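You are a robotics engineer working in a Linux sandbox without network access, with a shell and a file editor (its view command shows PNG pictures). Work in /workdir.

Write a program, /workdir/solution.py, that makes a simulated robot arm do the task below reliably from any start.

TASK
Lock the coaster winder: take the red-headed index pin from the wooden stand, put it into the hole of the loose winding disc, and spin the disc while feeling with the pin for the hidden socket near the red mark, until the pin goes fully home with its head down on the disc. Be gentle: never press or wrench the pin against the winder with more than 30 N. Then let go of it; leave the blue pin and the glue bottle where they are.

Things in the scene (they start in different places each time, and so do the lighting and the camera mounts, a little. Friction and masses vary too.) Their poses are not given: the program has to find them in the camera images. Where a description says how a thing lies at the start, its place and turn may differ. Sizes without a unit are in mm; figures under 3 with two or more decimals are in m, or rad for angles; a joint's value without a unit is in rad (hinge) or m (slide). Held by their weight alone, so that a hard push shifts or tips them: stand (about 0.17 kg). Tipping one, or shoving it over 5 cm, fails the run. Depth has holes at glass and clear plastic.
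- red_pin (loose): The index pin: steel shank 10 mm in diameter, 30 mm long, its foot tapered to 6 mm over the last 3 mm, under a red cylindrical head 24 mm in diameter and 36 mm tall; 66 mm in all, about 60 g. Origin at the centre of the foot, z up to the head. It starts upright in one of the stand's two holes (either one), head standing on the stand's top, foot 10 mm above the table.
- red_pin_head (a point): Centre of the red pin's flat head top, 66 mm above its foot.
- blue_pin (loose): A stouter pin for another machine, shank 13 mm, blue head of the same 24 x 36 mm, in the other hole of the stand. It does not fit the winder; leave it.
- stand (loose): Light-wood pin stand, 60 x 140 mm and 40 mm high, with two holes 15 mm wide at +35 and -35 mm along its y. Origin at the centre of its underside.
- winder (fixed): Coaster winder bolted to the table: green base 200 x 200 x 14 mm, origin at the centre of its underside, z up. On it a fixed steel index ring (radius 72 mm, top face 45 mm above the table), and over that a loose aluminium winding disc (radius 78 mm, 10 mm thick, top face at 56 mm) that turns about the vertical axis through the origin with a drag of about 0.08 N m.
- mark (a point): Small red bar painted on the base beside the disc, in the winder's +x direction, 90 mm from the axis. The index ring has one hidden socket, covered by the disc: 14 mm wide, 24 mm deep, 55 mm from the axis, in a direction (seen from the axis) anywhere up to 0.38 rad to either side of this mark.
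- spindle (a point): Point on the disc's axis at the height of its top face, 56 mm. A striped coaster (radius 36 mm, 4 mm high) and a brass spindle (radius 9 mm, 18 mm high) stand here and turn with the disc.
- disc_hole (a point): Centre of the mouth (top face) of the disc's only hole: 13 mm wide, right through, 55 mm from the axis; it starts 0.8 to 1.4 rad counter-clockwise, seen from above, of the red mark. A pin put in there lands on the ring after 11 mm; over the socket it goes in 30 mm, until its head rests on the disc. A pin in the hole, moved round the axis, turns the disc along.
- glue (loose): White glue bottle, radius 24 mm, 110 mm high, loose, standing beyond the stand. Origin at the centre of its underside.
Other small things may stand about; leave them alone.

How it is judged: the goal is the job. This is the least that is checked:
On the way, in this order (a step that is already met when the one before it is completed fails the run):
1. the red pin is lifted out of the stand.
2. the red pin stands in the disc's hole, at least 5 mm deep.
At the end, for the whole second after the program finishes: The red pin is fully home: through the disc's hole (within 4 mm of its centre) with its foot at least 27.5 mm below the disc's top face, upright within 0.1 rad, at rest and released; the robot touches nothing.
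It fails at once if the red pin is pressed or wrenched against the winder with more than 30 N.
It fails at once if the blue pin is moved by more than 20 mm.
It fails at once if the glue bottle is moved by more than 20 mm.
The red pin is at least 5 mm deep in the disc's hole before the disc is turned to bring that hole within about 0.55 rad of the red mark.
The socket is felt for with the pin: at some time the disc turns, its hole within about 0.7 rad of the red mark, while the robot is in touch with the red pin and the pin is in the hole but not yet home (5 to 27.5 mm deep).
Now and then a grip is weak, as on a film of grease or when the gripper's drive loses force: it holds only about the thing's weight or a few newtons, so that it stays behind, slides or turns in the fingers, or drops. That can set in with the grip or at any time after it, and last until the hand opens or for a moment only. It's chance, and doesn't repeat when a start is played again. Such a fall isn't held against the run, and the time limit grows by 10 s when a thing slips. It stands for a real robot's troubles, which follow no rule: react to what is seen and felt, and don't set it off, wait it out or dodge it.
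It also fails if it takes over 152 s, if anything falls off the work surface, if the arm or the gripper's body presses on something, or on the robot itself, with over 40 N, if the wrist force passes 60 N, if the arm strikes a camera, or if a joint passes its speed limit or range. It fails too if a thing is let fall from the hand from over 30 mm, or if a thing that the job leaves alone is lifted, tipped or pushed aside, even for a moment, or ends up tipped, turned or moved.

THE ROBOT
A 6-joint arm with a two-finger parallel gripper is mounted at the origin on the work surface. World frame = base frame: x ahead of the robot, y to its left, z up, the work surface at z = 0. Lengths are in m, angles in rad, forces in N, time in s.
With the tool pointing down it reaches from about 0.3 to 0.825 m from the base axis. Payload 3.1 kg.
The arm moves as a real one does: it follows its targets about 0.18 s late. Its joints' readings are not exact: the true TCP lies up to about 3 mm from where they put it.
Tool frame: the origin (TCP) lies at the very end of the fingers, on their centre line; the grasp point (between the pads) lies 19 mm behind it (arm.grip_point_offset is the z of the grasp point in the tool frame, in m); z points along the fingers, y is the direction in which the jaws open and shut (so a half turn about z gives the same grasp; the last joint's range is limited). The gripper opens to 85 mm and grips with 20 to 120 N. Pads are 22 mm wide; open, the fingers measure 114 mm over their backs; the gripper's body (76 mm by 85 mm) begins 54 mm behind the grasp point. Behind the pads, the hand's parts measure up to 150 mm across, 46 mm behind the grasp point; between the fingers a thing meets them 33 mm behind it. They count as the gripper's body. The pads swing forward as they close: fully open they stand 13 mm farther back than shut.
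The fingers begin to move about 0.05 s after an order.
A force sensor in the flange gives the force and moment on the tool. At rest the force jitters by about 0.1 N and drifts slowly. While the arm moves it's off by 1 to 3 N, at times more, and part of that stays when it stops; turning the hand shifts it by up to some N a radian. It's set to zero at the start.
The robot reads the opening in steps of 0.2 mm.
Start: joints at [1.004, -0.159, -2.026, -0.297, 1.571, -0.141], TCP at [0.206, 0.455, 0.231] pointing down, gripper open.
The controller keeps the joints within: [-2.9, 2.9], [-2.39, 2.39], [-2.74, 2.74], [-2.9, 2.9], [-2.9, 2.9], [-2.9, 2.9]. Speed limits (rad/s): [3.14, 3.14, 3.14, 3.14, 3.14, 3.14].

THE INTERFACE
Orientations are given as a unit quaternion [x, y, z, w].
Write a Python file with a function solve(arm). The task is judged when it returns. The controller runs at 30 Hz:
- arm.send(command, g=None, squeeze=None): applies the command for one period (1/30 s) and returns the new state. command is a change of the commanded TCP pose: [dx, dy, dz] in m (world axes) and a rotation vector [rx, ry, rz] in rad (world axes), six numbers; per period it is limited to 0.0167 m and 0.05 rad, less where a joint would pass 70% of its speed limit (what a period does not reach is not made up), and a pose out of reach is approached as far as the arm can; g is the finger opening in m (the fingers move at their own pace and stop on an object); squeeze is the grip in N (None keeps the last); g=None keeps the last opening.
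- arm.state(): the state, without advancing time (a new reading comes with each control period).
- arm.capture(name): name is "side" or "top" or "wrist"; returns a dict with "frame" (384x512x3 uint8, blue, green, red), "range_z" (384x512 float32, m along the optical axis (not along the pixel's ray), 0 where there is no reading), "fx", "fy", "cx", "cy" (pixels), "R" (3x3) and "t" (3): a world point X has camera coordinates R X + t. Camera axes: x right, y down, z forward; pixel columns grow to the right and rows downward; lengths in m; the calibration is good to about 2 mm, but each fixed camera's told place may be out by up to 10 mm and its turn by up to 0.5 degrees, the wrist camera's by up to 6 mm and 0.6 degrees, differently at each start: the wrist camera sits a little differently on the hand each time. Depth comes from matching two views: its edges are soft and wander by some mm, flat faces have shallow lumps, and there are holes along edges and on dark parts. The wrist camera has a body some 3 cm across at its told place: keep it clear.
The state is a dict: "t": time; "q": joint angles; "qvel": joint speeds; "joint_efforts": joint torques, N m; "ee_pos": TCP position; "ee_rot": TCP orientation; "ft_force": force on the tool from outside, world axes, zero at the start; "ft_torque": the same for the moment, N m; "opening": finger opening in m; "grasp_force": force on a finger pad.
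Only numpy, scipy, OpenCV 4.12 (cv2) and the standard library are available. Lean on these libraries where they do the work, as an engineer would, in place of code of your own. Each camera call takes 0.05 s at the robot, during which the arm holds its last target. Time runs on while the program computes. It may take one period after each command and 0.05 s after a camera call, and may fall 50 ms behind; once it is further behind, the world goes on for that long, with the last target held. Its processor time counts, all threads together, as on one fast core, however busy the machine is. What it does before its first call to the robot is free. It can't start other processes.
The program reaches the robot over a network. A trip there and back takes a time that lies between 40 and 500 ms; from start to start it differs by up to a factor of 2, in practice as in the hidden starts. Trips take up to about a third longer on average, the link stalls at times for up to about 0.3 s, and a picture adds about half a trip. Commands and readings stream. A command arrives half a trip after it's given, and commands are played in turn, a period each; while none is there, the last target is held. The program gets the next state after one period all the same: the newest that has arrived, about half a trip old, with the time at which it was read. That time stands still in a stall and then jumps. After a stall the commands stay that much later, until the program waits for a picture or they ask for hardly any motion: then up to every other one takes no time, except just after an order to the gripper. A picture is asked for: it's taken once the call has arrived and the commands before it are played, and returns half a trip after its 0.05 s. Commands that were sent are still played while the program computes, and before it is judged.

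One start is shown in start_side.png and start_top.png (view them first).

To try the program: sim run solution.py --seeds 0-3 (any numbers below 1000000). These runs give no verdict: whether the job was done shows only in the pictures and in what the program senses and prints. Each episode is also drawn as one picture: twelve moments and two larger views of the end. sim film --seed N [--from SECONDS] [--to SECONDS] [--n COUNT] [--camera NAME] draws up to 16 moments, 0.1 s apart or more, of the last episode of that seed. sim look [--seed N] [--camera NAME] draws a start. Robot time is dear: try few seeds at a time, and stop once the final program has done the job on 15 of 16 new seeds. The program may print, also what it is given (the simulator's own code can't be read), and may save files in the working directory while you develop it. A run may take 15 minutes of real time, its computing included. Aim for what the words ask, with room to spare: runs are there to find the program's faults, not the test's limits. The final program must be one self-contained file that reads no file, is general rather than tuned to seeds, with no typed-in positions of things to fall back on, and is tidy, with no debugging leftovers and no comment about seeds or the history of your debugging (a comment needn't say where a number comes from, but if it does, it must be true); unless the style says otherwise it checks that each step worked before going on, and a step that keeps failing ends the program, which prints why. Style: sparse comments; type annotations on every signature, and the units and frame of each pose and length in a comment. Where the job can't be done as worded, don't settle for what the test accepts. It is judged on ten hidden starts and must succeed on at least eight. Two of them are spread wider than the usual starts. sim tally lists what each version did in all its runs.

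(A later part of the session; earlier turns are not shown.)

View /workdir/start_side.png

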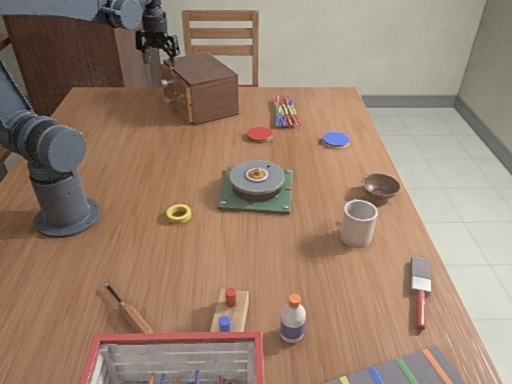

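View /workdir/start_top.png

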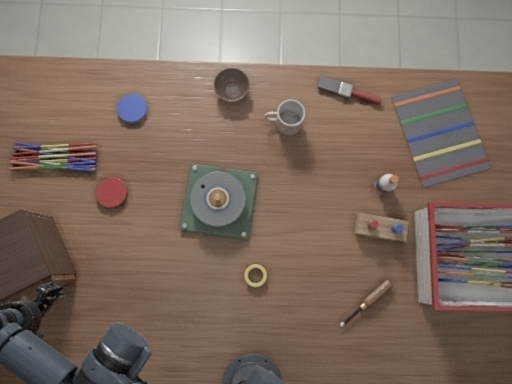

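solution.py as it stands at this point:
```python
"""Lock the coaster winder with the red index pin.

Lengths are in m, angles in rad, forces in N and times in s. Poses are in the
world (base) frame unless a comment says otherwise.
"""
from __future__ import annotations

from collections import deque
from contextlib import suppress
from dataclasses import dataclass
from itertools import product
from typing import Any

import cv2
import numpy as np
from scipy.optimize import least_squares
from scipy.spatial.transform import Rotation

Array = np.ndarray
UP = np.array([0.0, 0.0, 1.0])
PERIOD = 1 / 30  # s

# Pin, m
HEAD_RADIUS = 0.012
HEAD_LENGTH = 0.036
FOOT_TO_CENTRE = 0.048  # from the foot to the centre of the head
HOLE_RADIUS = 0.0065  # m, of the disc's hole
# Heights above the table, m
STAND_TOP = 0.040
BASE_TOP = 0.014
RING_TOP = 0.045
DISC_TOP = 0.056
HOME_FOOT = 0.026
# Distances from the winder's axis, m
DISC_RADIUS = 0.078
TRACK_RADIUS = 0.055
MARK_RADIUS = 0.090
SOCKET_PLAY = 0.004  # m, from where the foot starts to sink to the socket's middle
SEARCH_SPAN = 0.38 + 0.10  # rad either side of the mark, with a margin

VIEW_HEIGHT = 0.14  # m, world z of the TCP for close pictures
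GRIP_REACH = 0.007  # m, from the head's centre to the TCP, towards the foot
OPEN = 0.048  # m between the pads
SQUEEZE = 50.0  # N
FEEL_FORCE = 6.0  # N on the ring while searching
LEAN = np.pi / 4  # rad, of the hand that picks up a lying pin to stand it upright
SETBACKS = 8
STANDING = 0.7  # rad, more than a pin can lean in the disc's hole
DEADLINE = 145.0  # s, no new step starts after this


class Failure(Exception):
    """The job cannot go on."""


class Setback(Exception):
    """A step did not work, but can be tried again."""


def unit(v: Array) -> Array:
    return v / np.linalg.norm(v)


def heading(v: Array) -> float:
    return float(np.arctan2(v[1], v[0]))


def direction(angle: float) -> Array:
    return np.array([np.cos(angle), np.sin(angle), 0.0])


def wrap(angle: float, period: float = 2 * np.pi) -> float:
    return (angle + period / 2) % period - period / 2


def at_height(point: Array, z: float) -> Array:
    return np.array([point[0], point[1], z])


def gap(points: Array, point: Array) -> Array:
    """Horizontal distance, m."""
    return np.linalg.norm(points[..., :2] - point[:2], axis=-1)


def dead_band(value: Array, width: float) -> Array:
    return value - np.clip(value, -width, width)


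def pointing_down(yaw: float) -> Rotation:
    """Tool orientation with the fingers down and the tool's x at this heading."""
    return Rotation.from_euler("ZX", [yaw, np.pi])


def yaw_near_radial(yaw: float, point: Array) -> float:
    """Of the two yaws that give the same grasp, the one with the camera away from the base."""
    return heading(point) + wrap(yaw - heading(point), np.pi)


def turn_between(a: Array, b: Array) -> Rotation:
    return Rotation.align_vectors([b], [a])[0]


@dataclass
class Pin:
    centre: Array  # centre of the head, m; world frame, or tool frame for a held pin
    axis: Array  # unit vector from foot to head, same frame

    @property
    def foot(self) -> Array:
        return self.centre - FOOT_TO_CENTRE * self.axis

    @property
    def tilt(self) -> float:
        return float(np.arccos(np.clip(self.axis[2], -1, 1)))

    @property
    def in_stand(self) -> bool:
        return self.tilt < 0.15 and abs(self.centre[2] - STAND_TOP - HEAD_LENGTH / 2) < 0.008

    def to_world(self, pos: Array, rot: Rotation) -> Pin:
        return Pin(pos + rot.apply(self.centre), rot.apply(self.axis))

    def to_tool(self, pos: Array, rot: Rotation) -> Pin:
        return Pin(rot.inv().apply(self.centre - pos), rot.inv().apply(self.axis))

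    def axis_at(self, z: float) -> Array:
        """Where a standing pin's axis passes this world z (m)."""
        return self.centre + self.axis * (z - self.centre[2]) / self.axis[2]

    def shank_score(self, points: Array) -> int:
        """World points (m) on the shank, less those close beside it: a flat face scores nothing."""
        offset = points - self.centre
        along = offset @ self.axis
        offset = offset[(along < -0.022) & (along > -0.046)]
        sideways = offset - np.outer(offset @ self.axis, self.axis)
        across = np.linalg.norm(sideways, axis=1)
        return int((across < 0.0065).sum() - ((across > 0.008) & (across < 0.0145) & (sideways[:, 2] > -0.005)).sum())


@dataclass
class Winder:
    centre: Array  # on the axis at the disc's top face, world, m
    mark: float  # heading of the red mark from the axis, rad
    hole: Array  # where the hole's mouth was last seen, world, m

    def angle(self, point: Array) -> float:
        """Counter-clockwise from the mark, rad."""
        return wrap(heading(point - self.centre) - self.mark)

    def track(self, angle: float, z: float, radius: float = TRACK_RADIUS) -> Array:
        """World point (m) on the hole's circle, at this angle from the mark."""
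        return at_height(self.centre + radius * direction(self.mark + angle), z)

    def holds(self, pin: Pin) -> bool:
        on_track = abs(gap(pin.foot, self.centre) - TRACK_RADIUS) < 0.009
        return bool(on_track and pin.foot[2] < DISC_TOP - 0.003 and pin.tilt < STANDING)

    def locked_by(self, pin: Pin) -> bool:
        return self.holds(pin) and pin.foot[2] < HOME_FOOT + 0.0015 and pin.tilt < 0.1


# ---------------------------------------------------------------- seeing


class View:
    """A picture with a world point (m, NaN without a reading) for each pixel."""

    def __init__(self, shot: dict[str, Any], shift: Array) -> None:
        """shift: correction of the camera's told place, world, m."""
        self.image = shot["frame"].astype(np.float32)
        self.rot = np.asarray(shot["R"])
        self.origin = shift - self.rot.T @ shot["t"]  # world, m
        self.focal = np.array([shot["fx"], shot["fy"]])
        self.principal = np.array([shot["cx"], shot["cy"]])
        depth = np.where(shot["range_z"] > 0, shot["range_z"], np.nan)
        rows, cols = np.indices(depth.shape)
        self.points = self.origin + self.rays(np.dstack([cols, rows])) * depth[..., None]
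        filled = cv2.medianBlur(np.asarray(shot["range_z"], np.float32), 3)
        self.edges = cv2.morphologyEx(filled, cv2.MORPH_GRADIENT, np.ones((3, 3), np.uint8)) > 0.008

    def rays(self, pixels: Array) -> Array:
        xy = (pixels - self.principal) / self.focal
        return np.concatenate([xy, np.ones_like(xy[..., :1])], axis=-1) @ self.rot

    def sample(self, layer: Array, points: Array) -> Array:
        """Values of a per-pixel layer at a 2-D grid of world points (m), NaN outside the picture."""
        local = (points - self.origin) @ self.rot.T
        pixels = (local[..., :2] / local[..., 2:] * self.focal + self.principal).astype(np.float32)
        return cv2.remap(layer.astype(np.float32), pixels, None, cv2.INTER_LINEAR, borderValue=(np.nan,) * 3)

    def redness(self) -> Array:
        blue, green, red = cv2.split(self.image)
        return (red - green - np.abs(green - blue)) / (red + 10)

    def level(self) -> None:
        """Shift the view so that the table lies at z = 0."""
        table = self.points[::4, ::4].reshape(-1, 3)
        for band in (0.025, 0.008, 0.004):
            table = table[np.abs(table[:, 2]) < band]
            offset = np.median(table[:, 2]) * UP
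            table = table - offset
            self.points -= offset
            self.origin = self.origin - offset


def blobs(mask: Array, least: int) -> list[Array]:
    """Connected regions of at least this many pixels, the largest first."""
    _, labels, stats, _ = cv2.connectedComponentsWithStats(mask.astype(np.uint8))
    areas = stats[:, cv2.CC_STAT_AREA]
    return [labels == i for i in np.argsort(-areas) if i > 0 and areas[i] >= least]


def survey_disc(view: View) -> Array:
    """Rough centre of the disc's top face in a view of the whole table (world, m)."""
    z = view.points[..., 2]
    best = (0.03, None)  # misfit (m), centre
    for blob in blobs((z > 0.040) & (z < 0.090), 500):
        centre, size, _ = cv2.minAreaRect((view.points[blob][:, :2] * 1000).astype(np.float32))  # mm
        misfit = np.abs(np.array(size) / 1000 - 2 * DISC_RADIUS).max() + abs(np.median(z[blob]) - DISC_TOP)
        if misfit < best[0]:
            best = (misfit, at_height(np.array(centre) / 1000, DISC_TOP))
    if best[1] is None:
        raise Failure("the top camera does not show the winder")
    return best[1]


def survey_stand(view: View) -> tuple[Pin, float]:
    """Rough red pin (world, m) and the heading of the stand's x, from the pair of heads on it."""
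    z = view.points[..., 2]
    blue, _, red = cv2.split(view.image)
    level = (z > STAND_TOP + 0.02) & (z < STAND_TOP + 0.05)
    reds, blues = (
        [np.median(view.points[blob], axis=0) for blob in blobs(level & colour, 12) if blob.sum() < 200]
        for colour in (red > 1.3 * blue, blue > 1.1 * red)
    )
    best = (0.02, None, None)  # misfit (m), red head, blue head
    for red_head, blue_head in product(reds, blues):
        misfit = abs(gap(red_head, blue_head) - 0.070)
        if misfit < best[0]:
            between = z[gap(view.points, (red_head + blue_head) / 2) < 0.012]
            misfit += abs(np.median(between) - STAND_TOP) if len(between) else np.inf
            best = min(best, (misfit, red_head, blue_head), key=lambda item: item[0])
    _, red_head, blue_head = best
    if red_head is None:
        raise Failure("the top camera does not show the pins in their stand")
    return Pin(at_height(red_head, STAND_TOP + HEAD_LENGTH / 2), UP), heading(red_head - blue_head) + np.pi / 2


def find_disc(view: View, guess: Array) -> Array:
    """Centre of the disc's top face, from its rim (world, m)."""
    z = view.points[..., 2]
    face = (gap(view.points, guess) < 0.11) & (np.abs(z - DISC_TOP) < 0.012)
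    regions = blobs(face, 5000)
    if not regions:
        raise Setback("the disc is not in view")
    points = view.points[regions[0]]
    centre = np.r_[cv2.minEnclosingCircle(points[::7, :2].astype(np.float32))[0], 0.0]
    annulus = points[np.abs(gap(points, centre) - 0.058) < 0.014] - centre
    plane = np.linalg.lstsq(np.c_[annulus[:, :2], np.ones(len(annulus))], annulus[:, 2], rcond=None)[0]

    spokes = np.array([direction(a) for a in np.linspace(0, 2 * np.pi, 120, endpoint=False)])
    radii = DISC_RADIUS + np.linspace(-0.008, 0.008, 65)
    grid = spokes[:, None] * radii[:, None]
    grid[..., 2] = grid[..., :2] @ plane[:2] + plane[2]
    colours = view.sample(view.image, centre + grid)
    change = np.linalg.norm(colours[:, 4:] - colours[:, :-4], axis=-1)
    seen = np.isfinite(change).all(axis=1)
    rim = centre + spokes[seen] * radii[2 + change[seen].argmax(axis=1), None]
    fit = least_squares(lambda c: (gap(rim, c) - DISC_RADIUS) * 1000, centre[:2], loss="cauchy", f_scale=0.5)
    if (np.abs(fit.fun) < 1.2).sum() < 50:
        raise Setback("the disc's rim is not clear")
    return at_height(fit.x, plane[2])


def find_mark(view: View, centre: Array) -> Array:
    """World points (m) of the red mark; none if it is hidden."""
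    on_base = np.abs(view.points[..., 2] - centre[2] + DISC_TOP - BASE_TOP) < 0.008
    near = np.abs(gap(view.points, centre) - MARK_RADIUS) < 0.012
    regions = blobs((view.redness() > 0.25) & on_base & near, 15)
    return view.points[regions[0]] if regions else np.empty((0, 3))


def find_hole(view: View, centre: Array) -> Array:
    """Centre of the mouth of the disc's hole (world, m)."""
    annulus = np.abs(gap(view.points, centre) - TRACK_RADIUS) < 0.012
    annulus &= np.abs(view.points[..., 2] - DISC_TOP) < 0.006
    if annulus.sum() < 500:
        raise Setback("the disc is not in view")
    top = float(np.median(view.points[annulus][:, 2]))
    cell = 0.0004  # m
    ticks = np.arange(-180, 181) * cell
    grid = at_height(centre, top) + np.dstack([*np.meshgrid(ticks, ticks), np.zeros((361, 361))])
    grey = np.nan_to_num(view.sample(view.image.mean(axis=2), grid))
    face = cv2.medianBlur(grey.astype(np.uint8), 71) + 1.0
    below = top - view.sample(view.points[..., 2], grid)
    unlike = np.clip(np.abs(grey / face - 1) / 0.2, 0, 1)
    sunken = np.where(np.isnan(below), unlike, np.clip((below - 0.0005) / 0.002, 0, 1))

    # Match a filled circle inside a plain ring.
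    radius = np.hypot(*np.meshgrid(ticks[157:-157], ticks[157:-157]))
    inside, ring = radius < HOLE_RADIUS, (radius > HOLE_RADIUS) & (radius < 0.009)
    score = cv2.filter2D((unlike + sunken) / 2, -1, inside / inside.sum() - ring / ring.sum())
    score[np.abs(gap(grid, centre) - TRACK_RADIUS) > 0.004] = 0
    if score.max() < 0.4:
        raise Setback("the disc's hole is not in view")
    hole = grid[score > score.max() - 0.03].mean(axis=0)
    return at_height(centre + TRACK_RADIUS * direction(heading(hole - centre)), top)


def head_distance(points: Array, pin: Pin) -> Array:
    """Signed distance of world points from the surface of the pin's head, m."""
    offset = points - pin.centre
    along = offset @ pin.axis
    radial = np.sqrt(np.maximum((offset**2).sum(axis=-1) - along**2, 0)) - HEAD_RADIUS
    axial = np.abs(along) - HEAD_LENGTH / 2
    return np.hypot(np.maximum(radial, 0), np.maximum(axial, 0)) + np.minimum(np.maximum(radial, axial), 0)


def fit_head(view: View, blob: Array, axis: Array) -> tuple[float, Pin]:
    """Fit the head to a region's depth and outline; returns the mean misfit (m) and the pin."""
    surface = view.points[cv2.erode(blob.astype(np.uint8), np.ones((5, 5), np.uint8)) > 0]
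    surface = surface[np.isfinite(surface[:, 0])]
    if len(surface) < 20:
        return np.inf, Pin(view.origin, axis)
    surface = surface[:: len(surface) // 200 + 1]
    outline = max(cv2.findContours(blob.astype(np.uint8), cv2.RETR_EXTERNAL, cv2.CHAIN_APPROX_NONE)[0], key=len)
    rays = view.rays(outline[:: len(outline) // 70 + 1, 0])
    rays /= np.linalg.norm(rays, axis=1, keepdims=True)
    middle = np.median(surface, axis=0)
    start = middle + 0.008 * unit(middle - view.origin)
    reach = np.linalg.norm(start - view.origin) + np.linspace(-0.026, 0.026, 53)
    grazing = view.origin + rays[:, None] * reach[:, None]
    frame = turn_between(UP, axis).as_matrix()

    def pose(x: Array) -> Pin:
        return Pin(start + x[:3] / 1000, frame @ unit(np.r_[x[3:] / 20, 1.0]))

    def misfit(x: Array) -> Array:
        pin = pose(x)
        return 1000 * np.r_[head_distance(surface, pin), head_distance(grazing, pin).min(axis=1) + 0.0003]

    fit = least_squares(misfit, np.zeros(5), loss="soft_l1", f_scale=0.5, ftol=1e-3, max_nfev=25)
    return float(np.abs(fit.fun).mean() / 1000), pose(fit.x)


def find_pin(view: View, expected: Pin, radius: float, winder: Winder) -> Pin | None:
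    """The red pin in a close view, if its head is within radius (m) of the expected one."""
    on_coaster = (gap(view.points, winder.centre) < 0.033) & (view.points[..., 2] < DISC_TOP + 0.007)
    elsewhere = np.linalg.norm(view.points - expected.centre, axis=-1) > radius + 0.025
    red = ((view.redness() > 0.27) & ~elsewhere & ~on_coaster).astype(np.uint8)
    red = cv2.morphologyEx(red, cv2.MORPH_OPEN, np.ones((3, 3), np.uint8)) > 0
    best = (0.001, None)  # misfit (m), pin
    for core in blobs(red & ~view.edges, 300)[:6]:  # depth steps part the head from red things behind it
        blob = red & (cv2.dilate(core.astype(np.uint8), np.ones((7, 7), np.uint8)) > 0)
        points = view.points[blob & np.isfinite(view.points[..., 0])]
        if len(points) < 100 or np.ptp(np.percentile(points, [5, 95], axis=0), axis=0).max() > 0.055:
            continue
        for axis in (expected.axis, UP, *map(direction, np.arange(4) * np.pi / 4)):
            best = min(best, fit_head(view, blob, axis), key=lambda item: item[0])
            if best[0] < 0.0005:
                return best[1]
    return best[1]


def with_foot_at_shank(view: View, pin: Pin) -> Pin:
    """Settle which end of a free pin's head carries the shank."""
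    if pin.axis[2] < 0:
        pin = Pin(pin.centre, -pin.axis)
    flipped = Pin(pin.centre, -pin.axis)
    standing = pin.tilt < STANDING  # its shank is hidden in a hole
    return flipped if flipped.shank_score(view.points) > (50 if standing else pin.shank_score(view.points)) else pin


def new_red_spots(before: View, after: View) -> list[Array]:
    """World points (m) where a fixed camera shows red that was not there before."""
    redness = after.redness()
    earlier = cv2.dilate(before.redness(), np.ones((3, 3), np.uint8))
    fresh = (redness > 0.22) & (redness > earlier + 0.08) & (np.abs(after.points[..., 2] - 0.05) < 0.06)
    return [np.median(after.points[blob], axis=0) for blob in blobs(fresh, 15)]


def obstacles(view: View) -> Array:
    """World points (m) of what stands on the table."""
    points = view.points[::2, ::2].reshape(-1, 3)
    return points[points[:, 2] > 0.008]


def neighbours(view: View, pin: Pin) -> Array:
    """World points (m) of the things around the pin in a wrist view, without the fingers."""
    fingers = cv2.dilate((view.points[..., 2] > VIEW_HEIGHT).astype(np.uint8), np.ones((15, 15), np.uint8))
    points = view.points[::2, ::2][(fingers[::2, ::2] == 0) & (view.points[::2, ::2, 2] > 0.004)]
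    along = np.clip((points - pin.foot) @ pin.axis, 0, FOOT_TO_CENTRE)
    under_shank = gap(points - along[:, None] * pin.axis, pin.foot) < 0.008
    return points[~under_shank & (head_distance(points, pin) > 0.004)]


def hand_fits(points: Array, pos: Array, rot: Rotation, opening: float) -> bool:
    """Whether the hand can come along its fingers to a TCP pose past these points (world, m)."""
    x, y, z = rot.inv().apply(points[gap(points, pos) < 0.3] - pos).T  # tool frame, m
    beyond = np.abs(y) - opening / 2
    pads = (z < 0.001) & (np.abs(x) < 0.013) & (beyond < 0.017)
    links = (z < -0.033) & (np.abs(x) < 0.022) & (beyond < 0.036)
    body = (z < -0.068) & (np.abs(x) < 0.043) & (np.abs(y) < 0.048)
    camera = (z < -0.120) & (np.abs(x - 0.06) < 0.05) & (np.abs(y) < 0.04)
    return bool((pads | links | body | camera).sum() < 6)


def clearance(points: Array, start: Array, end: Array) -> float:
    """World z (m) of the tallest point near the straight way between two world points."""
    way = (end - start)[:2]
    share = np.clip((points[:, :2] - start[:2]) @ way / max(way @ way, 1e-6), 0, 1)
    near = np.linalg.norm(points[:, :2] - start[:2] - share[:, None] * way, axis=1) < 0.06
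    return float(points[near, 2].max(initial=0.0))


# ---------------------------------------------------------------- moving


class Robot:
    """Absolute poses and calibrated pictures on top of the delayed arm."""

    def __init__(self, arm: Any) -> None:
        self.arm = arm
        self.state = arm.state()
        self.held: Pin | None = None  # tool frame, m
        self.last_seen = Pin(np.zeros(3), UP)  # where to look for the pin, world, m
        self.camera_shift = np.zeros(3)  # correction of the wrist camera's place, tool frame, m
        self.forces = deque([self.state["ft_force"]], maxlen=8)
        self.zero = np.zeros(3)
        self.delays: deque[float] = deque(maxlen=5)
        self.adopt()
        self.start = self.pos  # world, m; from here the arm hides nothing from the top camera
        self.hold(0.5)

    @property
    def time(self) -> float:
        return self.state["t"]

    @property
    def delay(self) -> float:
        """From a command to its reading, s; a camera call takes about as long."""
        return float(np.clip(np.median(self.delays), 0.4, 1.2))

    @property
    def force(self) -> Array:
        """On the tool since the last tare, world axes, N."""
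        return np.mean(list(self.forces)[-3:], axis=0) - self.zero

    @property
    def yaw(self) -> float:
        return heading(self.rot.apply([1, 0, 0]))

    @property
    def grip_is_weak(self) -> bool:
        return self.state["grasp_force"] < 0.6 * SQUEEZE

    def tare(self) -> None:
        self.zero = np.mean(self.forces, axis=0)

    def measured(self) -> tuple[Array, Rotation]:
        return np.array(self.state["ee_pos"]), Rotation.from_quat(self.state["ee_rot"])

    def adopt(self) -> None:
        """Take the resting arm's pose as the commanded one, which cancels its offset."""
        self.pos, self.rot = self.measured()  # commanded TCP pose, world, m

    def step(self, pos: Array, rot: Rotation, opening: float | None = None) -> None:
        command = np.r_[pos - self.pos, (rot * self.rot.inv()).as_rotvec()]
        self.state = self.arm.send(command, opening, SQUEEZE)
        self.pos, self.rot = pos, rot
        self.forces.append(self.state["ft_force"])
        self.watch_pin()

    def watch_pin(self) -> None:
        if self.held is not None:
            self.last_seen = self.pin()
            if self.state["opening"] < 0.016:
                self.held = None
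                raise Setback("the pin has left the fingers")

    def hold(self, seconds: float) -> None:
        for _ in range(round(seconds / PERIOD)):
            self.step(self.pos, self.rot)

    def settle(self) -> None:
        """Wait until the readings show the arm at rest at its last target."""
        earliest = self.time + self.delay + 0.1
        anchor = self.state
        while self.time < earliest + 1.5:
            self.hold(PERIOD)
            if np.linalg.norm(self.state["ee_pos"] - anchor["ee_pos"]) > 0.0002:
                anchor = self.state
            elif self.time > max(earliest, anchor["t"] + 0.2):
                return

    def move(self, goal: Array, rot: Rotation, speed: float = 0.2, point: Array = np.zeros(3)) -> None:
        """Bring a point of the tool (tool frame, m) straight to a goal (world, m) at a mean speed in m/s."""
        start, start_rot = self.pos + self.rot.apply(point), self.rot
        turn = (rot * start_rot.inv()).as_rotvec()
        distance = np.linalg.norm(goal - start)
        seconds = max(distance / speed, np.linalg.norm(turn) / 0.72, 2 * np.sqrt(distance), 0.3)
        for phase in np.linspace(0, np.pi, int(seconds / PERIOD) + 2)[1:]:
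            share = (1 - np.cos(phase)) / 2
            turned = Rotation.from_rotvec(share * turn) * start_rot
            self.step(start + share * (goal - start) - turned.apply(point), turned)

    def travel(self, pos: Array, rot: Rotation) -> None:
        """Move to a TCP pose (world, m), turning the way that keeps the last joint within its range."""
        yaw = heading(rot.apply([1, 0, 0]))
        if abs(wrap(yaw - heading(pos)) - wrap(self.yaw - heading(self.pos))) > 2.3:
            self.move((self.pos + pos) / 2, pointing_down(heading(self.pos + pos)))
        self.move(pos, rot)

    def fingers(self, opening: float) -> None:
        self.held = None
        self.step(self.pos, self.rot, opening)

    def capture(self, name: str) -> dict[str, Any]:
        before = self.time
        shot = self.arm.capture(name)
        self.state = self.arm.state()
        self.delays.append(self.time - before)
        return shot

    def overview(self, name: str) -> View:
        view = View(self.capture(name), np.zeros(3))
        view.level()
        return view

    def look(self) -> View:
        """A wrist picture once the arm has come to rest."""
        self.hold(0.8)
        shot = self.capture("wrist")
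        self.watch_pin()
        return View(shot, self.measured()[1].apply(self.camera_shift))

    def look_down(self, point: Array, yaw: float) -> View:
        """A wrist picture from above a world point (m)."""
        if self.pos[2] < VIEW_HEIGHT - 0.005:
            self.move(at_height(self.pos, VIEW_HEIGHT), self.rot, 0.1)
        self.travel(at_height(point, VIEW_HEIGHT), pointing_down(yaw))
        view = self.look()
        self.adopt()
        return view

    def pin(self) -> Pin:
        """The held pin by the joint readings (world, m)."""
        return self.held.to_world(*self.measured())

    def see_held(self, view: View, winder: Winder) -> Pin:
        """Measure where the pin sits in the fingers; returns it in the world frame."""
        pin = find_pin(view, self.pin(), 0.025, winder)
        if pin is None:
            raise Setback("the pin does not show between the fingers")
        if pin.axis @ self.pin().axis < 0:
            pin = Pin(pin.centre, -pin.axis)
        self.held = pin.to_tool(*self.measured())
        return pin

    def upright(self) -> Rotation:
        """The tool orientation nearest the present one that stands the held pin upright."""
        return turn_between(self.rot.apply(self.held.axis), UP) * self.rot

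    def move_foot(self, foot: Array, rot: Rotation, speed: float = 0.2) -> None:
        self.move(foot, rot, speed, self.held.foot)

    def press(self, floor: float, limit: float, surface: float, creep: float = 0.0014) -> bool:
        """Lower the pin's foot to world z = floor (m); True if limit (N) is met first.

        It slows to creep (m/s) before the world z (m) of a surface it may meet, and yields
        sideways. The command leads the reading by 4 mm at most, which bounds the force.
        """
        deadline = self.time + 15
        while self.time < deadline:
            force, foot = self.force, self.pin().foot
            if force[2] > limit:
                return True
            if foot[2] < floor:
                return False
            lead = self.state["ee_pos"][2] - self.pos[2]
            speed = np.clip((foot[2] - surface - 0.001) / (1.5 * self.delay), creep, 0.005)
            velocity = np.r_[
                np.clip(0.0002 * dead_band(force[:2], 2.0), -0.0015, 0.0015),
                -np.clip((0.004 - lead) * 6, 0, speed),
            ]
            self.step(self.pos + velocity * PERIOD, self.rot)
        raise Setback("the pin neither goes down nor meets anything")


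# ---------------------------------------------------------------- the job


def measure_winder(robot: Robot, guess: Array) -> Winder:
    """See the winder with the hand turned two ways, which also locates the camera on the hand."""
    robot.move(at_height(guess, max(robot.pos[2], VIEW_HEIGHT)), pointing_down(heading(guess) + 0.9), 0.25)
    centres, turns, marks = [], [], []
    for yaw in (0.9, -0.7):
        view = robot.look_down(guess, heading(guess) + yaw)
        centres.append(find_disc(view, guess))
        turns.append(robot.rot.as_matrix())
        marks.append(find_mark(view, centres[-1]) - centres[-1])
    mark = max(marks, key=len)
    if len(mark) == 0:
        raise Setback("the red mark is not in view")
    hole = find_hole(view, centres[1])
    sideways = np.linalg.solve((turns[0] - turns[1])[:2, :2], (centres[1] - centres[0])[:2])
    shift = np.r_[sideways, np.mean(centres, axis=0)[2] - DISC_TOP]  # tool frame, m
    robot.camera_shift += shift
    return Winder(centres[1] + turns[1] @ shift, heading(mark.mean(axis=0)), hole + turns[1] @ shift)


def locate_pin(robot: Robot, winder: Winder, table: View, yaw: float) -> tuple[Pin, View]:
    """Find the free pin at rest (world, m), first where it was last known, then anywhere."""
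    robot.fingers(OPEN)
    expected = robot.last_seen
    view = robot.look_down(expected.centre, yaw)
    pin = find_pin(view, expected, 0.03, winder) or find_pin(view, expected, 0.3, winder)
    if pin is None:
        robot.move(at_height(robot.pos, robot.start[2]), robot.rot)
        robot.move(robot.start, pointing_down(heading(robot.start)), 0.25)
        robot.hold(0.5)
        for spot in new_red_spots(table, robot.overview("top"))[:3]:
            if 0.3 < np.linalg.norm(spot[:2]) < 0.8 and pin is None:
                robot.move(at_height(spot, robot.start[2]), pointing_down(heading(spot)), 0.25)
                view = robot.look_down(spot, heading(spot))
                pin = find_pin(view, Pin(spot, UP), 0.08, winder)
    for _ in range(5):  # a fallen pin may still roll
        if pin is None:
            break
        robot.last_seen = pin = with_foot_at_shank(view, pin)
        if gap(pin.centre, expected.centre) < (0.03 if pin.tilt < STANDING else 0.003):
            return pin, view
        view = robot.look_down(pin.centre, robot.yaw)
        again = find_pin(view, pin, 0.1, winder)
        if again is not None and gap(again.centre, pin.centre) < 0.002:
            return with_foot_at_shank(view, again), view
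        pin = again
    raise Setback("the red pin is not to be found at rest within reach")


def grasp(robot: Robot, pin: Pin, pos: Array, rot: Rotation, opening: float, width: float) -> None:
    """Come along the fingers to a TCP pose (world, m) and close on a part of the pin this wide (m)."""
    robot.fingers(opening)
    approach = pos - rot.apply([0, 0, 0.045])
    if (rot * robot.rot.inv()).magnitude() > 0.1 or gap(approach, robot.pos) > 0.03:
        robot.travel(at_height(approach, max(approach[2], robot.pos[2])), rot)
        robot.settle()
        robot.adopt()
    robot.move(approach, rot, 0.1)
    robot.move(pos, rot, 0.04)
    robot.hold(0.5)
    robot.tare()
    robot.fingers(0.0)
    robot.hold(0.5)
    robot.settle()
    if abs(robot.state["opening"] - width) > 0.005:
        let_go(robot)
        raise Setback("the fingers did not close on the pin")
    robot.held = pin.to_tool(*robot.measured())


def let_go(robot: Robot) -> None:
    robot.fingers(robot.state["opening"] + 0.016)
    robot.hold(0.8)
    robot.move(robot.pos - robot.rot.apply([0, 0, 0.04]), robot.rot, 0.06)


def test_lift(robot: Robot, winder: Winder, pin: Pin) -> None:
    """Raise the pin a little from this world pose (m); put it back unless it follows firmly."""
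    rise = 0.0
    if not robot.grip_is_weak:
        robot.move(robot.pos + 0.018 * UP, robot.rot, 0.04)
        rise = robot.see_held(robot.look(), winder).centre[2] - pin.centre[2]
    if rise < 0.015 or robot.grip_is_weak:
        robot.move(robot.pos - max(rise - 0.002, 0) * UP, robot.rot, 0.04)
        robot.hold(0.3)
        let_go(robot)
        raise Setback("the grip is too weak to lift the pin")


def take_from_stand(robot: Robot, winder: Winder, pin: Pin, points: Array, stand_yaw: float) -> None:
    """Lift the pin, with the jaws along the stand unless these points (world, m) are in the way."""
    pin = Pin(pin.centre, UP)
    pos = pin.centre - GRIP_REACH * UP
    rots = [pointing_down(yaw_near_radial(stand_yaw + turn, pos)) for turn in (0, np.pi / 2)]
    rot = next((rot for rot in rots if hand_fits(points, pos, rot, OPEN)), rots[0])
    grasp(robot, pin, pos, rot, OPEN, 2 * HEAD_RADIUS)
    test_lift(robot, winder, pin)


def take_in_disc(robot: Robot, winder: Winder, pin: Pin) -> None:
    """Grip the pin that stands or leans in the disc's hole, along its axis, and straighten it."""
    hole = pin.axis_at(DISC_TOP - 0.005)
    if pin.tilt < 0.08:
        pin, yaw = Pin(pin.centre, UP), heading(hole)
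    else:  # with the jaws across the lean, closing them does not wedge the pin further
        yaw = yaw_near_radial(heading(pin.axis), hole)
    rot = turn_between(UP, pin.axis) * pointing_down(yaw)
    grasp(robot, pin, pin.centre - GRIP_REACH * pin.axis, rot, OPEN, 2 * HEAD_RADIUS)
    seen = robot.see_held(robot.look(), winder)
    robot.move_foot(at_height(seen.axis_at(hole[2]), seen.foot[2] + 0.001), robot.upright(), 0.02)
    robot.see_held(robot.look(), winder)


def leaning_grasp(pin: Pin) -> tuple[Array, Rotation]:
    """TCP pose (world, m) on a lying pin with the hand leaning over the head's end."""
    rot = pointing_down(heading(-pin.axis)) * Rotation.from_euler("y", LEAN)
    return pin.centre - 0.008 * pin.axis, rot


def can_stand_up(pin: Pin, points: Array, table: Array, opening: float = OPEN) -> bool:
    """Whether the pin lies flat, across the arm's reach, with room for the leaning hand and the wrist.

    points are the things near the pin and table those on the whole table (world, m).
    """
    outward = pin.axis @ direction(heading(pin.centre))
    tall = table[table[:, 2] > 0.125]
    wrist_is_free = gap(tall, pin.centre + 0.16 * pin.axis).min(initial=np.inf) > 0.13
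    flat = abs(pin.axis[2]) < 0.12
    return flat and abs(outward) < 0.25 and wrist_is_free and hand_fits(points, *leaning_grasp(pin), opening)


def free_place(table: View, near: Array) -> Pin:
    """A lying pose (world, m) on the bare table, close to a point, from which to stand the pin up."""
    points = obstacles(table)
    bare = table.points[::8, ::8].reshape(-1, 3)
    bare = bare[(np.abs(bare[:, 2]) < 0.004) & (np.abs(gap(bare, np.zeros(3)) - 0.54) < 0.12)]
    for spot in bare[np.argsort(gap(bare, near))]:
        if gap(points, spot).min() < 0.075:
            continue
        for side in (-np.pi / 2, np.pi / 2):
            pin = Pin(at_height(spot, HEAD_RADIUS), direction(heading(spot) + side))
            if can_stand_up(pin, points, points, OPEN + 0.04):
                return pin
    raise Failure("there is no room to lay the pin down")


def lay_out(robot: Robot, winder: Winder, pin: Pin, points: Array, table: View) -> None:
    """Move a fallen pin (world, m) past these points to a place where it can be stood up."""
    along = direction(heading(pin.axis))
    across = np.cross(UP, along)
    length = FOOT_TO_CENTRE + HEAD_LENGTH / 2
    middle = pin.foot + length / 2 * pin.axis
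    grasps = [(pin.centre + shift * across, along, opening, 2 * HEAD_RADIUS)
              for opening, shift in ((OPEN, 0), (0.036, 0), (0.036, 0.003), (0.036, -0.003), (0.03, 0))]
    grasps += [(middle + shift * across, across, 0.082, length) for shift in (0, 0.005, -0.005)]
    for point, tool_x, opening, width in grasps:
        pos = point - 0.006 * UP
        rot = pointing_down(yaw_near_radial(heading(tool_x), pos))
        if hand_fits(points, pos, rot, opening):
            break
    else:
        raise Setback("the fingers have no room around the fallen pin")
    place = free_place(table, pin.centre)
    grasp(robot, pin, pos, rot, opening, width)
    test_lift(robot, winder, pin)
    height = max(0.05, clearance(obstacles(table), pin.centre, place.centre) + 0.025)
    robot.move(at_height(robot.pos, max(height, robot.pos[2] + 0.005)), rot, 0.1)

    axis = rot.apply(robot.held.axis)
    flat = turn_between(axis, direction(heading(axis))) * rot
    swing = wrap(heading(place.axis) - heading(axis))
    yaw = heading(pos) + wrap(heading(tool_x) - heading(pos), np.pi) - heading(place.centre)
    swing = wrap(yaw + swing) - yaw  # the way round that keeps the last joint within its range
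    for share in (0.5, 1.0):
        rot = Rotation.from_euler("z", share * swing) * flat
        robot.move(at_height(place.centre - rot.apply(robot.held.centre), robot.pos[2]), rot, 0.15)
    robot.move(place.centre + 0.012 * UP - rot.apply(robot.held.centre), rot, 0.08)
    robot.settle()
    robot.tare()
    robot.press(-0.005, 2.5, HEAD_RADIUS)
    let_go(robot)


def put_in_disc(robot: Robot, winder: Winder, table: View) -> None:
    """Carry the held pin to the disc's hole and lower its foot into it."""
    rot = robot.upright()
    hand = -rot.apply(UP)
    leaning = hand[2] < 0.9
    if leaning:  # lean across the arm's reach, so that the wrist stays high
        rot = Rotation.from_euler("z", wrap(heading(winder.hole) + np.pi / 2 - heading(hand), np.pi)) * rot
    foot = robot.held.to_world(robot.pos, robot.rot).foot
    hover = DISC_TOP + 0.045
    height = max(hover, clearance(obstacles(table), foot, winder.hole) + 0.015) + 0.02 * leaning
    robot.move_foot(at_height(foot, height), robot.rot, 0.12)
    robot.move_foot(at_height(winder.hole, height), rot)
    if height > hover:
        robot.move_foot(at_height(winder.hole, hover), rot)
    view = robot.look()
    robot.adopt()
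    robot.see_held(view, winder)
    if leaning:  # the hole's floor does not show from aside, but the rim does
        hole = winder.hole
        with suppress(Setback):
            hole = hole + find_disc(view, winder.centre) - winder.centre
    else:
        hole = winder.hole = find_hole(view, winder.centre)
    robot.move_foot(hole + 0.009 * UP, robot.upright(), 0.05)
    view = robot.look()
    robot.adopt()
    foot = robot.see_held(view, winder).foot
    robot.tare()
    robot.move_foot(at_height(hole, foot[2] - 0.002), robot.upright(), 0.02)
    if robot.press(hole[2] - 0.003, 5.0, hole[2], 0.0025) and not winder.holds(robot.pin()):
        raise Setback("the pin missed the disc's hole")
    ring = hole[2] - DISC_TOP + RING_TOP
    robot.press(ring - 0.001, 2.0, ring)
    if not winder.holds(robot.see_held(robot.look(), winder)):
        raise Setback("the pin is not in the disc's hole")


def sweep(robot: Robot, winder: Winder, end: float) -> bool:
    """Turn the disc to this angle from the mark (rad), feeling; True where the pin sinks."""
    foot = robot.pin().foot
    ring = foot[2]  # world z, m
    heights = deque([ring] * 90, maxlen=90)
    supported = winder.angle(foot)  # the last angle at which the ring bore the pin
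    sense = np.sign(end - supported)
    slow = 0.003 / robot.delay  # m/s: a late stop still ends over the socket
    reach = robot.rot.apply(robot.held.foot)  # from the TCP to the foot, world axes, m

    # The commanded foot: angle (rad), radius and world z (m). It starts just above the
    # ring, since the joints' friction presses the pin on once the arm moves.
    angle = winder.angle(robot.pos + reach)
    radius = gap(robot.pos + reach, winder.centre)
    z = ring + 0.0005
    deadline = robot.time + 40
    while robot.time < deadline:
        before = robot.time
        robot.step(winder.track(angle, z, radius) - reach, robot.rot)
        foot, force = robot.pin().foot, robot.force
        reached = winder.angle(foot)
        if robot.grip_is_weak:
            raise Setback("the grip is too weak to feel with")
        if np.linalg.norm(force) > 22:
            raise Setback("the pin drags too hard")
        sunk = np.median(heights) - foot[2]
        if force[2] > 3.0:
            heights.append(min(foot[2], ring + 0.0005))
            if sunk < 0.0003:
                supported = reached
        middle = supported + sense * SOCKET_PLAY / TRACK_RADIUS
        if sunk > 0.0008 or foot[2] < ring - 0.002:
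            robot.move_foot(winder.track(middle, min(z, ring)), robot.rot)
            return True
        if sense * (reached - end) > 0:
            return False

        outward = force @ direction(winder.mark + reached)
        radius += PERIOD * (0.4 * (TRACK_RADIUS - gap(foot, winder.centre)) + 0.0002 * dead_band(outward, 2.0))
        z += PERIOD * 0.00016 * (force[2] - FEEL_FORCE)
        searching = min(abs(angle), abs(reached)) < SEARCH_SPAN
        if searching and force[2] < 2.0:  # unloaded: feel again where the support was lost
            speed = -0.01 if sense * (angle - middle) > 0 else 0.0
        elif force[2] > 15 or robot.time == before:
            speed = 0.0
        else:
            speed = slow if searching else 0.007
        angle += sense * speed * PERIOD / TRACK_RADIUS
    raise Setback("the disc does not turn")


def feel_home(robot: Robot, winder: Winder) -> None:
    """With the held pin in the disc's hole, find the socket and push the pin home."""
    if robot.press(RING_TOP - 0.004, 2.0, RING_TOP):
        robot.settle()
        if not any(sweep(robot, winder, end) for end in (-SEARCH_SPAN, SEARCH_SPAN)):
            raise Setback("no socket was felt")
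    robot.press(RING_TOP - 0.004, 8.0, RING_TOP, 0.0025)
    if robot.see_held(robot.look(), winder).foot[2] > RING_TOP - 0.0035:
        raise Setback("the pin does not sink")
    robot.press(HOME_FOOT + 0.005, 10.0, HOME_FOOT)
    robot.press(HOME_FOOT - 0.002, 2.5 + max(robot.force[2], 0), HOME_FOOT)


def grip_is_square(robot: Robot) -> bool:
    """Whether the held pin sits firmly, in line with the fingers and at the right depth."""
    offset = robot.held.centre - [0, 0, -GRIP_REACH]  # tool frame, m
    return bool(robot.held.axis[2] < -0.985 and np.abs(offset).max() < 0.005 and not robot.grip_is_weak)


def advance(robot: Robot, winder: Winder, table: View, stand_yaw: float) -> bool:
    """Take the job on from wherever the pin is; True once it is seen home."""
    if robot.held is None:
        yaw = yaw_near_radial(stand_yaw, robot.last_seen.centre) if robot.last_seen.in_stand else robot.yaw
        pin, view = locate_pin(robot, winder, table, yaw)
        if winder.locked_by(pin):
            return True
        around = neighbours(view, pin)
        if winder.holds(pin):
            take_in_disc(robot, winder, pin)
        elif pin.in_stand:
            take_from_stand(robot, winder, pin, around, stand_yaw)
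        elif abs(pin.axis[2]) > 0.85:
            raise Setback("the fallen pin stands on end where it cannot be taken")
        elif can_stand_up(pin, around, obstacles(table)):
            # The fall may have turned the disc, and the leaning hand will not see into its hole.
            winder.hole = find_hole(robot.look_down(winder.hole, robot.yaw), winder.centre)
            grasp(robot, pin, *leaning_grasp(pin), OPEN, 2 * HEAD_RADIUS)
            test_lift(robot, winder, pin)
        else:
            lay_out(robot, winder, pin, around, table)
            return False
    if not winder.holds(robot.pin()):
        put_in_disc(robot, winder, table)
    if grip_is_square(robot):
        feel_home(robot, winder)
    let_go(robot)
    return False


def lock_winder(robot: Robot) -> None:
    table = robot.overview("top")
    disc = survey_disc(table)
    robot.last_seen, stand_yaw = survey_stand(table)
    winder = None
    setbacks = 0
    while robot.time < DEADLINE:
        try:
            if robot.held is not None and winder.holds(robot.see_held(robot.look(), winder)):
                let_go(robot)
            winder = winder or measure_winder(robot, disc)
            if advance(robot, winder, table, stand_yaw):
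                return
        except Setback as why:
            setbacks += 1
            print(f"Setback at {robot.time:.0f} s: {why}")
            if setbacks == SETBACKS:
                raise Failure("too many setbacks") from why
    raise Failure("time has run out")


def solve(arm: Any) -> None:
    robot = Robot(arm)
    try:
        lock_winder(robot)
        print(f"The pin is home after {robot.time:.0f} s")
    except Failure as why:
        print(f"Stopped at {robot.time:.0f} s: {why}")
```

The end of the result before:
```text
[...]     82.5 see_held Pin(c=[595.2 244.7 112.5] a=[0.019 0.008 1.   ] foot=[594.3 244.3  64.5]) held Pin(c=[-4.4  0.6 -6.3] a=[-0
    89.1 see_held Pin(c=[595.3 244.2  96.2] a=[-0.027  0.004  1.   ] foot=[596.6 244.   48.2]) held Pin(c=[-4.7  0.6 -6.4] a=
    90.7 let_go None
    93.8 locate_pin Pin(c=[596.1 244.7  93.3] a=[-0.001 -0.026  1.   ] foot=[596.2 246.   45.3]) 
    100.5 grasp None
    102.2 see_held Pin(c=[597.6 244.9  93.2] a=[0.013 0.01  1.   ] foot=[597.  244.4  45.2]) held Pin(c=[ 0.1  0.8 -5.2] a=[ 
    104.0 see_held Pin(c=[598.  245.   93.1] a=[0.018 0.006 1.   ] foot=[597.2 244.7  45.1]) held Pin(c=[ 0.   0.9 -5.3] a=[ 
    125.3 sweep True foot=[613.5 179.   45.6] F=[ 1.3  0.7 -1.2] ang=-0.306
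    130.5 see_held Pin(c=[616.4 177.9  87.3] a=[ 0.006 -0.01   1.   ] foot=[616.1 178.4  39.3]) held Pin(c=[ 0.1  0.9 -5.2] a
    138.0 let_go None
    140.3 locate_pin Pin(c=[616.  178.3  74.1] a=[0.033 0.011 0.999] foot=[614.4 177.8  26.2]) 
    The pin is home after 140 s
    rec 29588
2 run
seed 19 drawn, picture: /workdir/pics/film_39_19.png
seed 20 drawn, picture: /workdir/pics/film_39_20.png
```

```bash
cd /workdir; python3 - <<'E'
s=open('solution.py').read()
def rep(a,b):
    global s
    assert s.count(a)==1,a
    s=s.replace(a,b)
rep('''HOLE_RADIUS = 0.0065  # m, of the disc's hole
''','')
rep('''SOCKET_PLAY =''','''
HOLE_RADIUS = 0.0065  # m, of the disc's hole
SOCKET_PLAY =''')
rep("FEEL_FORCE = 6.0  # N on the ring while searching","FEEL_FORCES = (6.0, 8.5)  # N on the ring, on the way out and on the way back")
rep('''SETBACKS = 8
STANDING = 0.7  # rad, more than a pin can lean in the disc's hole
''','''STANDING = 0.7  # rad, more than a pin can lean in the disc's hole
SETBACKS = 8
''')
rep('''end: float) -> bool:
    """Turn the disc to this angle from the mark (rad), feeling; True where the pin sinks."""''','''end: float, load: float) -> bool:
    """Turn the disc to an angle from the mark (rad) with this load (N) on the pin; True where it sinks."""''')
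rep("(force[2] - FEEL_FORCE)","(force[2] - load)")
rep("if robot.press(RING_TOP - 0.004, 2.0, RING_TOP):","if robot.press(RING_TOP - 0.004, 4.0, RING_TOP):")
rep("        if not any(sweep(robot, winder, end) for end in (-SEARCH_SPAN, SEARCH_SPAN)):","        if not any(sweep(robot, winder, *leg) for leg in zip((-SEARCH_SPAN, SEARCH_SPAN), FEEL_FORCES)):")
rep("# the hole's floor does not show from aside, but the rim does","# seen from aside, the disc's rim is a surer guide than its hole")
rep("# The fall may have turned the disc, and the leaning hand will not see into its hole.","# The fall may have turned the disc; its hole is best seen before the hand leans.")
rep('''    def overview(self, name: str) -> View:
        view = View(self.capture(name), np.zeros(3))''','''    def overview(self) -> View:
        view = View(self.capture("top"), np.zeros(3))''')
s=s.replace('overview("top")','overview()')
rep('''speed: float = 0.2) -> None:
        self.move(foot''','''speed: float = 0.2) -> None:
        """Bring the held pin's foot straight to a world point (m)."""
        self.move(foot''')
rep('''    def fingers(self, opening: float) -> None:
''','''    def fingers(self, opening: float) -> None:
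        """Order an opening (m), giving up whatever was held."""
''')
rep('''def at_height(point: Array, z: float) -> Array:
''','''def at_height(point: Array, z: float) -> Array:
    """The world point (m) above or below this one at z."""
''')
rep('''    def foot(self) -> Array:
''','''    def foot(self) -> Array:
        """Centre of the foot, m, in the pin's own frame of reference."""
''')
rep("in the pin's own frame of reference","in the same frame as the centre")
rep('''    def to_world(self, pos: Array, rot: Rotation) -> Pin:
''','''    def to_world(self, pos: Array, rot: Rotation) -> Pin:
        """From the tool frame, given the TCP pose (world, m)."""
''')
rep('''    def to_tool(self, pos: Array, rot: Rotation) -> Pin:
''','''    def to_tool(self, pos: Array, rot: Rotation) -> Pin:
        """From the world frame, given the TCP pose (world, m)."""
''')
rep('''    def measured(self) -> tuple[Array, Rotation]:
''','''    def measured(self) -> tuple[Array, Rotation]:
        """TCP pose by the joint readings (world, m)."""
''')
rep('''opening: float | None = None) -> None:
''','''opening: float | None = None) -> None:
        """Command a TCP pose (world, m), and an opening (m) if given, for one period."""
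''')
rep('''    """See the winder with the hand turned two ways, which also locates the camera on the hand."""''','''    """See the winder near a world point (m) with the hand turned two ways; this also locates the camera."""''')
rep("    grasps = [(pin.centre","    # Grasps across the head, then end to end: point (world, m), tool x, opening and width (m).\n    grasps = [(pin.centre")
rep('''    robot.press(-0.005, 2.5, HEAD_RADIUS)
''','''    robot.press(0.004, 2.5, HEAD_RADIUS)
''')
open('solution.py','w').write(s)
E
awk 'length>120' solution.py; python3 -m pyflakes solution.py 2>/dev/null; python3 - <<'E'
import ast
t=ast.parse(open('/workdir/solution.py').read())
for f in ast.walk(t):
    if isinstance(f,ast.FunctionDef) and (f.returns is None or any(a.annotation is None and a.arg!='self' for a in f.args.args)):print('unannotated',f.name)
E
sim run solution.py --seeds 100-107
```

```text
seed 100: ran (67.1 s, 0.47 s of it while the program computed)
  peaks (forces smoothed over 0.04 s; joint_speed as a share of its limit): {'wrist_N': 11.7, 'joint_speed': 0.35}
  printed:
    The pin is home after 65 s
seed 101: ran (58.59 s, 0.29 s of it while the program computed)
  peaks (forces smoothed over 0.04 s; joint_speed as a share of its limit): {'wrist_N': 9.45, 'joint_speed': 0.35}
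  printed:
    The pin is home after 57 s
seed 102: ran (57.99 s, 0.28 s of it while the program computed)
  peaks (forces smoothed over 0.04 s; joint_speed as a share of its limit): {'wrist_N': 10.34, 'joint_speed': 0.36}
  printed:
    The pin is home after 56 s
seed 103: ran (73.88 s, 0.24 s of it while the program computed)
  peaks (forces smoothed over 0.04 s; joint_speed as a share of its limit): {'wrist_N': 10.66, 'joint_speed': 0.38}
  printed:
    The pin is home after 72 s
seed 104: ran (58.75 s, 0.39 s of it while the program computed)
  peaks (forces smoothed over 0.04 s; joint_speed as a share of its limit): {'wrist_N': 12.18, 'joint_speed': 0.35}
  printed:
    The pin is home after 57 s
seed 105: ran (62.31 s, 0.12 s of it while the program computed)
  peaks (forces smoothed over 0.04 s; joint_speed as a share of its limit): {'wrist_N': 13.39, 'joint_speed': 0.36}
  printed:
    The pin is home after 61 s
seed 106: ran (73.87 s, 0.45 s of it while the program computed)
  peaks (forces smoothed over 0.04 s; joint_speed as a share of its limit): {'wrist_N': 13.56, 'joint_speed': 0.35}
  printed:
    The pin is home after 72 s
seed 107: ran (73.44 s, 0.25 s of it while the program computed)
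  peaks (forces smoothed over 0.04 s; joint_speed as a share of its limit): {'wrist_N': 16.67, 'joint_speed': 0.37}
  printed:
    The pin is home after 72 s
seed 100 drawn, picture: /workdir/pics/film_47_100.png
seed 101 drawn, picture: /workdir/pics/film_47_101.png
seed 102 drawn, picture: /workdir/pics/film_47_102.png
seed 103 drawn, picture: /workdir/pics/film_47_103.png
seed 104 drawn, picture: /workdir/pics/film_47_104.png
seed 105 drawn, picture: /workdir/pics/film_47_105.png
seed 106 drawn, picture: /workdir/pics/film_47_106.png
seed 107 drawn, picture: /workdir/pics/film_47_107.png
8 run
```

```bash
cd /workdir; sim run solution.py --seeds 108-115 | grep -v drawn; sim tally | tail -3; python3 - <<'E'
import cv2,glob,numpy as np
ims=[]
for s in range(100,116):
    f=sorted(glob.glob(f'/workdir/pics/film_*_{s}.png'))[-1];i=cv2.imread(f)[675:];i=cv2.resize(i,(512,192),interpolation=cv2.INTER_AREA);cv2.putText(i,str(s),(5,185),0,.6,(0,255,255),2);ims.append(i)
ims+=[ims[0]*0]*2
cv2.imwrite('/workdir/a.png',np.vstack([np.hstack(ims[i:i+3]) for i in range(0,18,3)]))
E
```

View /workdir/a.png

```text
seed 108: ran (73.03 s, 0.5 s of it while the program computed)
  peaks (forces smoothed over 0.04 s; joint_speed as a share of its limit): {'wrist_N': 13.47, 'joint_speed': 0.36}
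  printed:
    The pin is home after 71 s
seed 109: ran (68.33 s, 0.4 s of it while the program computed)
  peaks (forces smoothed over 0.04 s; joint_speed as a share of its limit): {'wrist_N': 14.32, 'joint_speed': 0.36}
  printed:
    The pin is home after 67 s
seed 110: ran (55.15 s, 0.23 s of it while the program computed)
  peaks (forces smoothed over 0.04 s; joint_speed as a share of its limit): {'wrist_N': 9.17, 'joint_speed': 0.36}
  printed:
    The pin is home after 54 s
seed 111: ran (75.78 s, 0.37 s of it while the program computed)
  peaks (forces smoothed over 0.04 s; joint_speed as a share of its limit): {'wrist_N': 10.95, 'joint_speed': 0.36}
  printed:
    Setback at 18 s: the grip is too weak to lift the pin
    The pin is home after 74 s
seed 112: ran (65.47 s, 0.14 s of it while the program computed)
  peaks (forces smoothed over 0.04 s; joint_speed as a share of its limit): {'wrist_N': 9.35, 'joint_speed': 0.38}
  printed:
    The pin is home after 64 s
seed 113: ran (59.53 s, 0.25 s of it while the program computed)
  peaks (forces smoothed over 0.04 s; joint_speed as a share of its limit): {'wrist_N': 11.07, 'joint_speed': 0.36}
  printed:
    The pin is home after 58 s
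seed 114: ran (61.58 s, 0.25 s of it while the program computed)
  peaks (forces smoothed over 0.04 s; joint_speed as a share of its limit): {'wrist_N': 11.53, 'joint_speed': 0.36}
  printed:
    The pin is home after 60 s
seed 115: ran (69.43 s, 0.26 s of it while the program computed)
  peaks (forces smoothed over 0.04 s; joint_speed as a share of its limit): {'wrist_N': 9.66, 'joint_speed': 0.35}
  printed:
    The pin is home after 68 s
8 run
version 14, dev.py: 1 runs, on seeds 18; peak wrist force 14 N, highest fall 0 mm, largest shift of a thing to be left alone 0 mm
version 15, dev.py: 2 runs, on seeds 19-20; peak wrist force 17 N, highest fall 78 mm, largest shift of a thing to be left alone 1 mm
version 16, solution.py as it stands: 16 runs, on seeds 100-115; peak wrist force 17 N, highest fall 0 mm, largest shift of a thing to be left alone 1 mm
```

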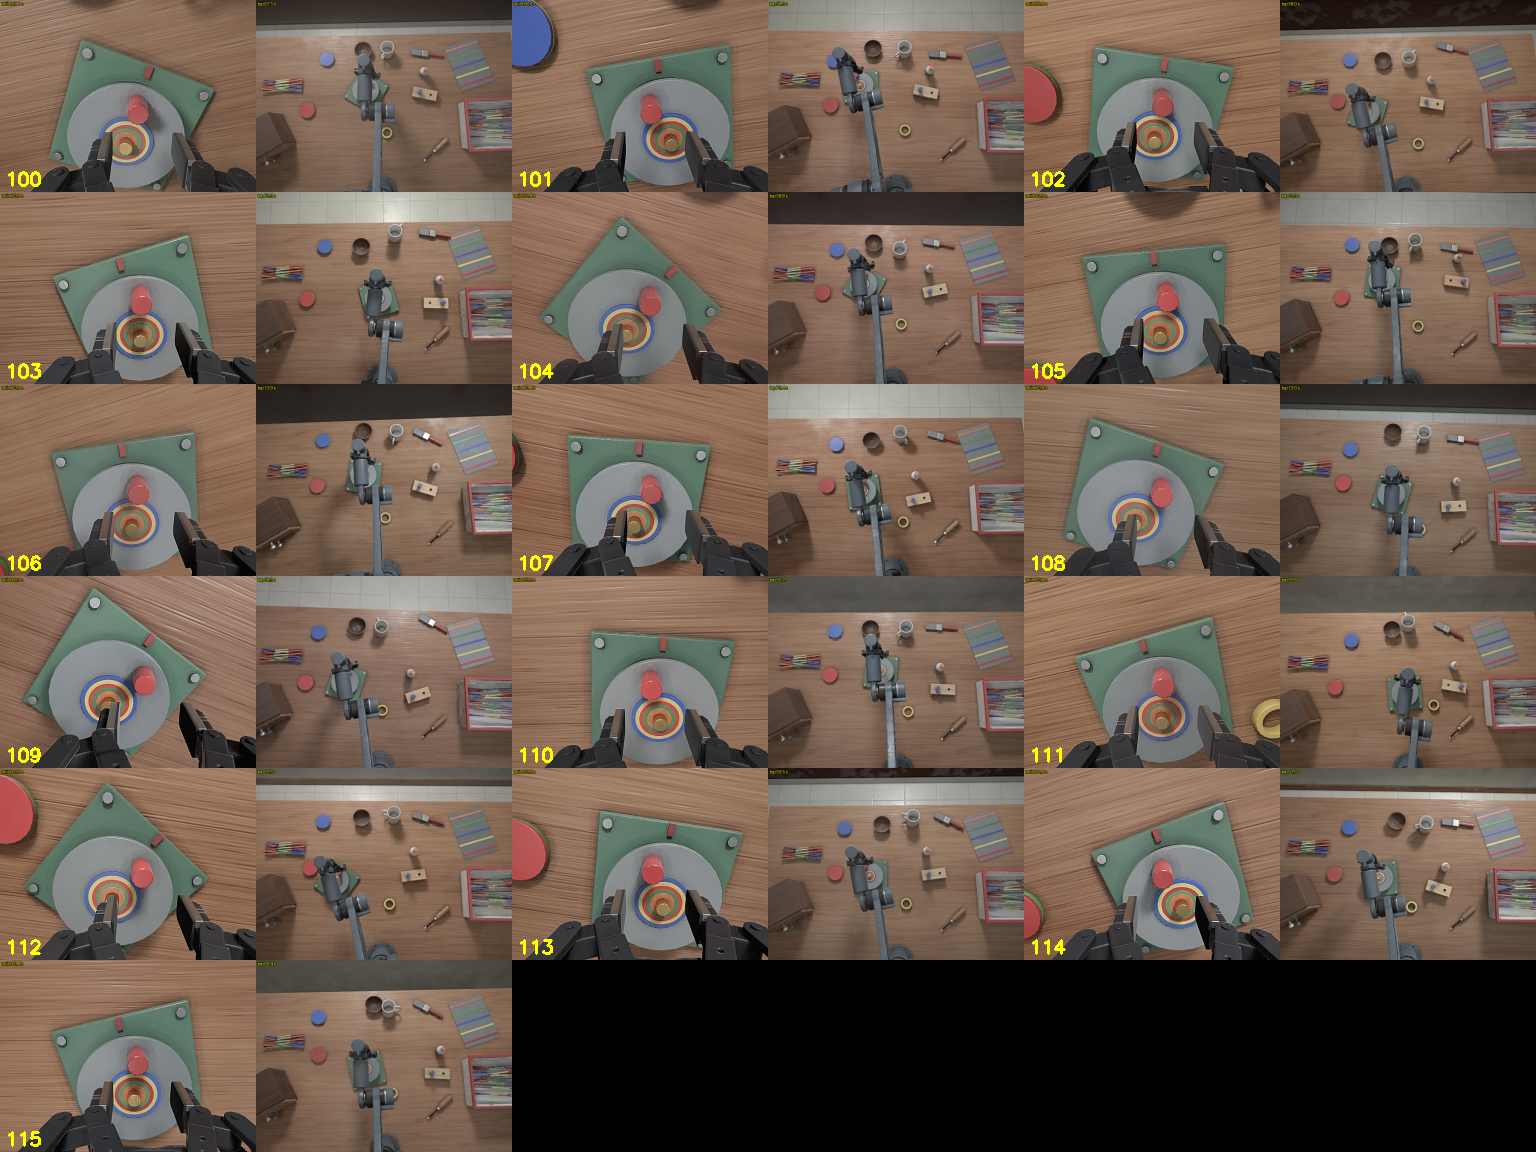

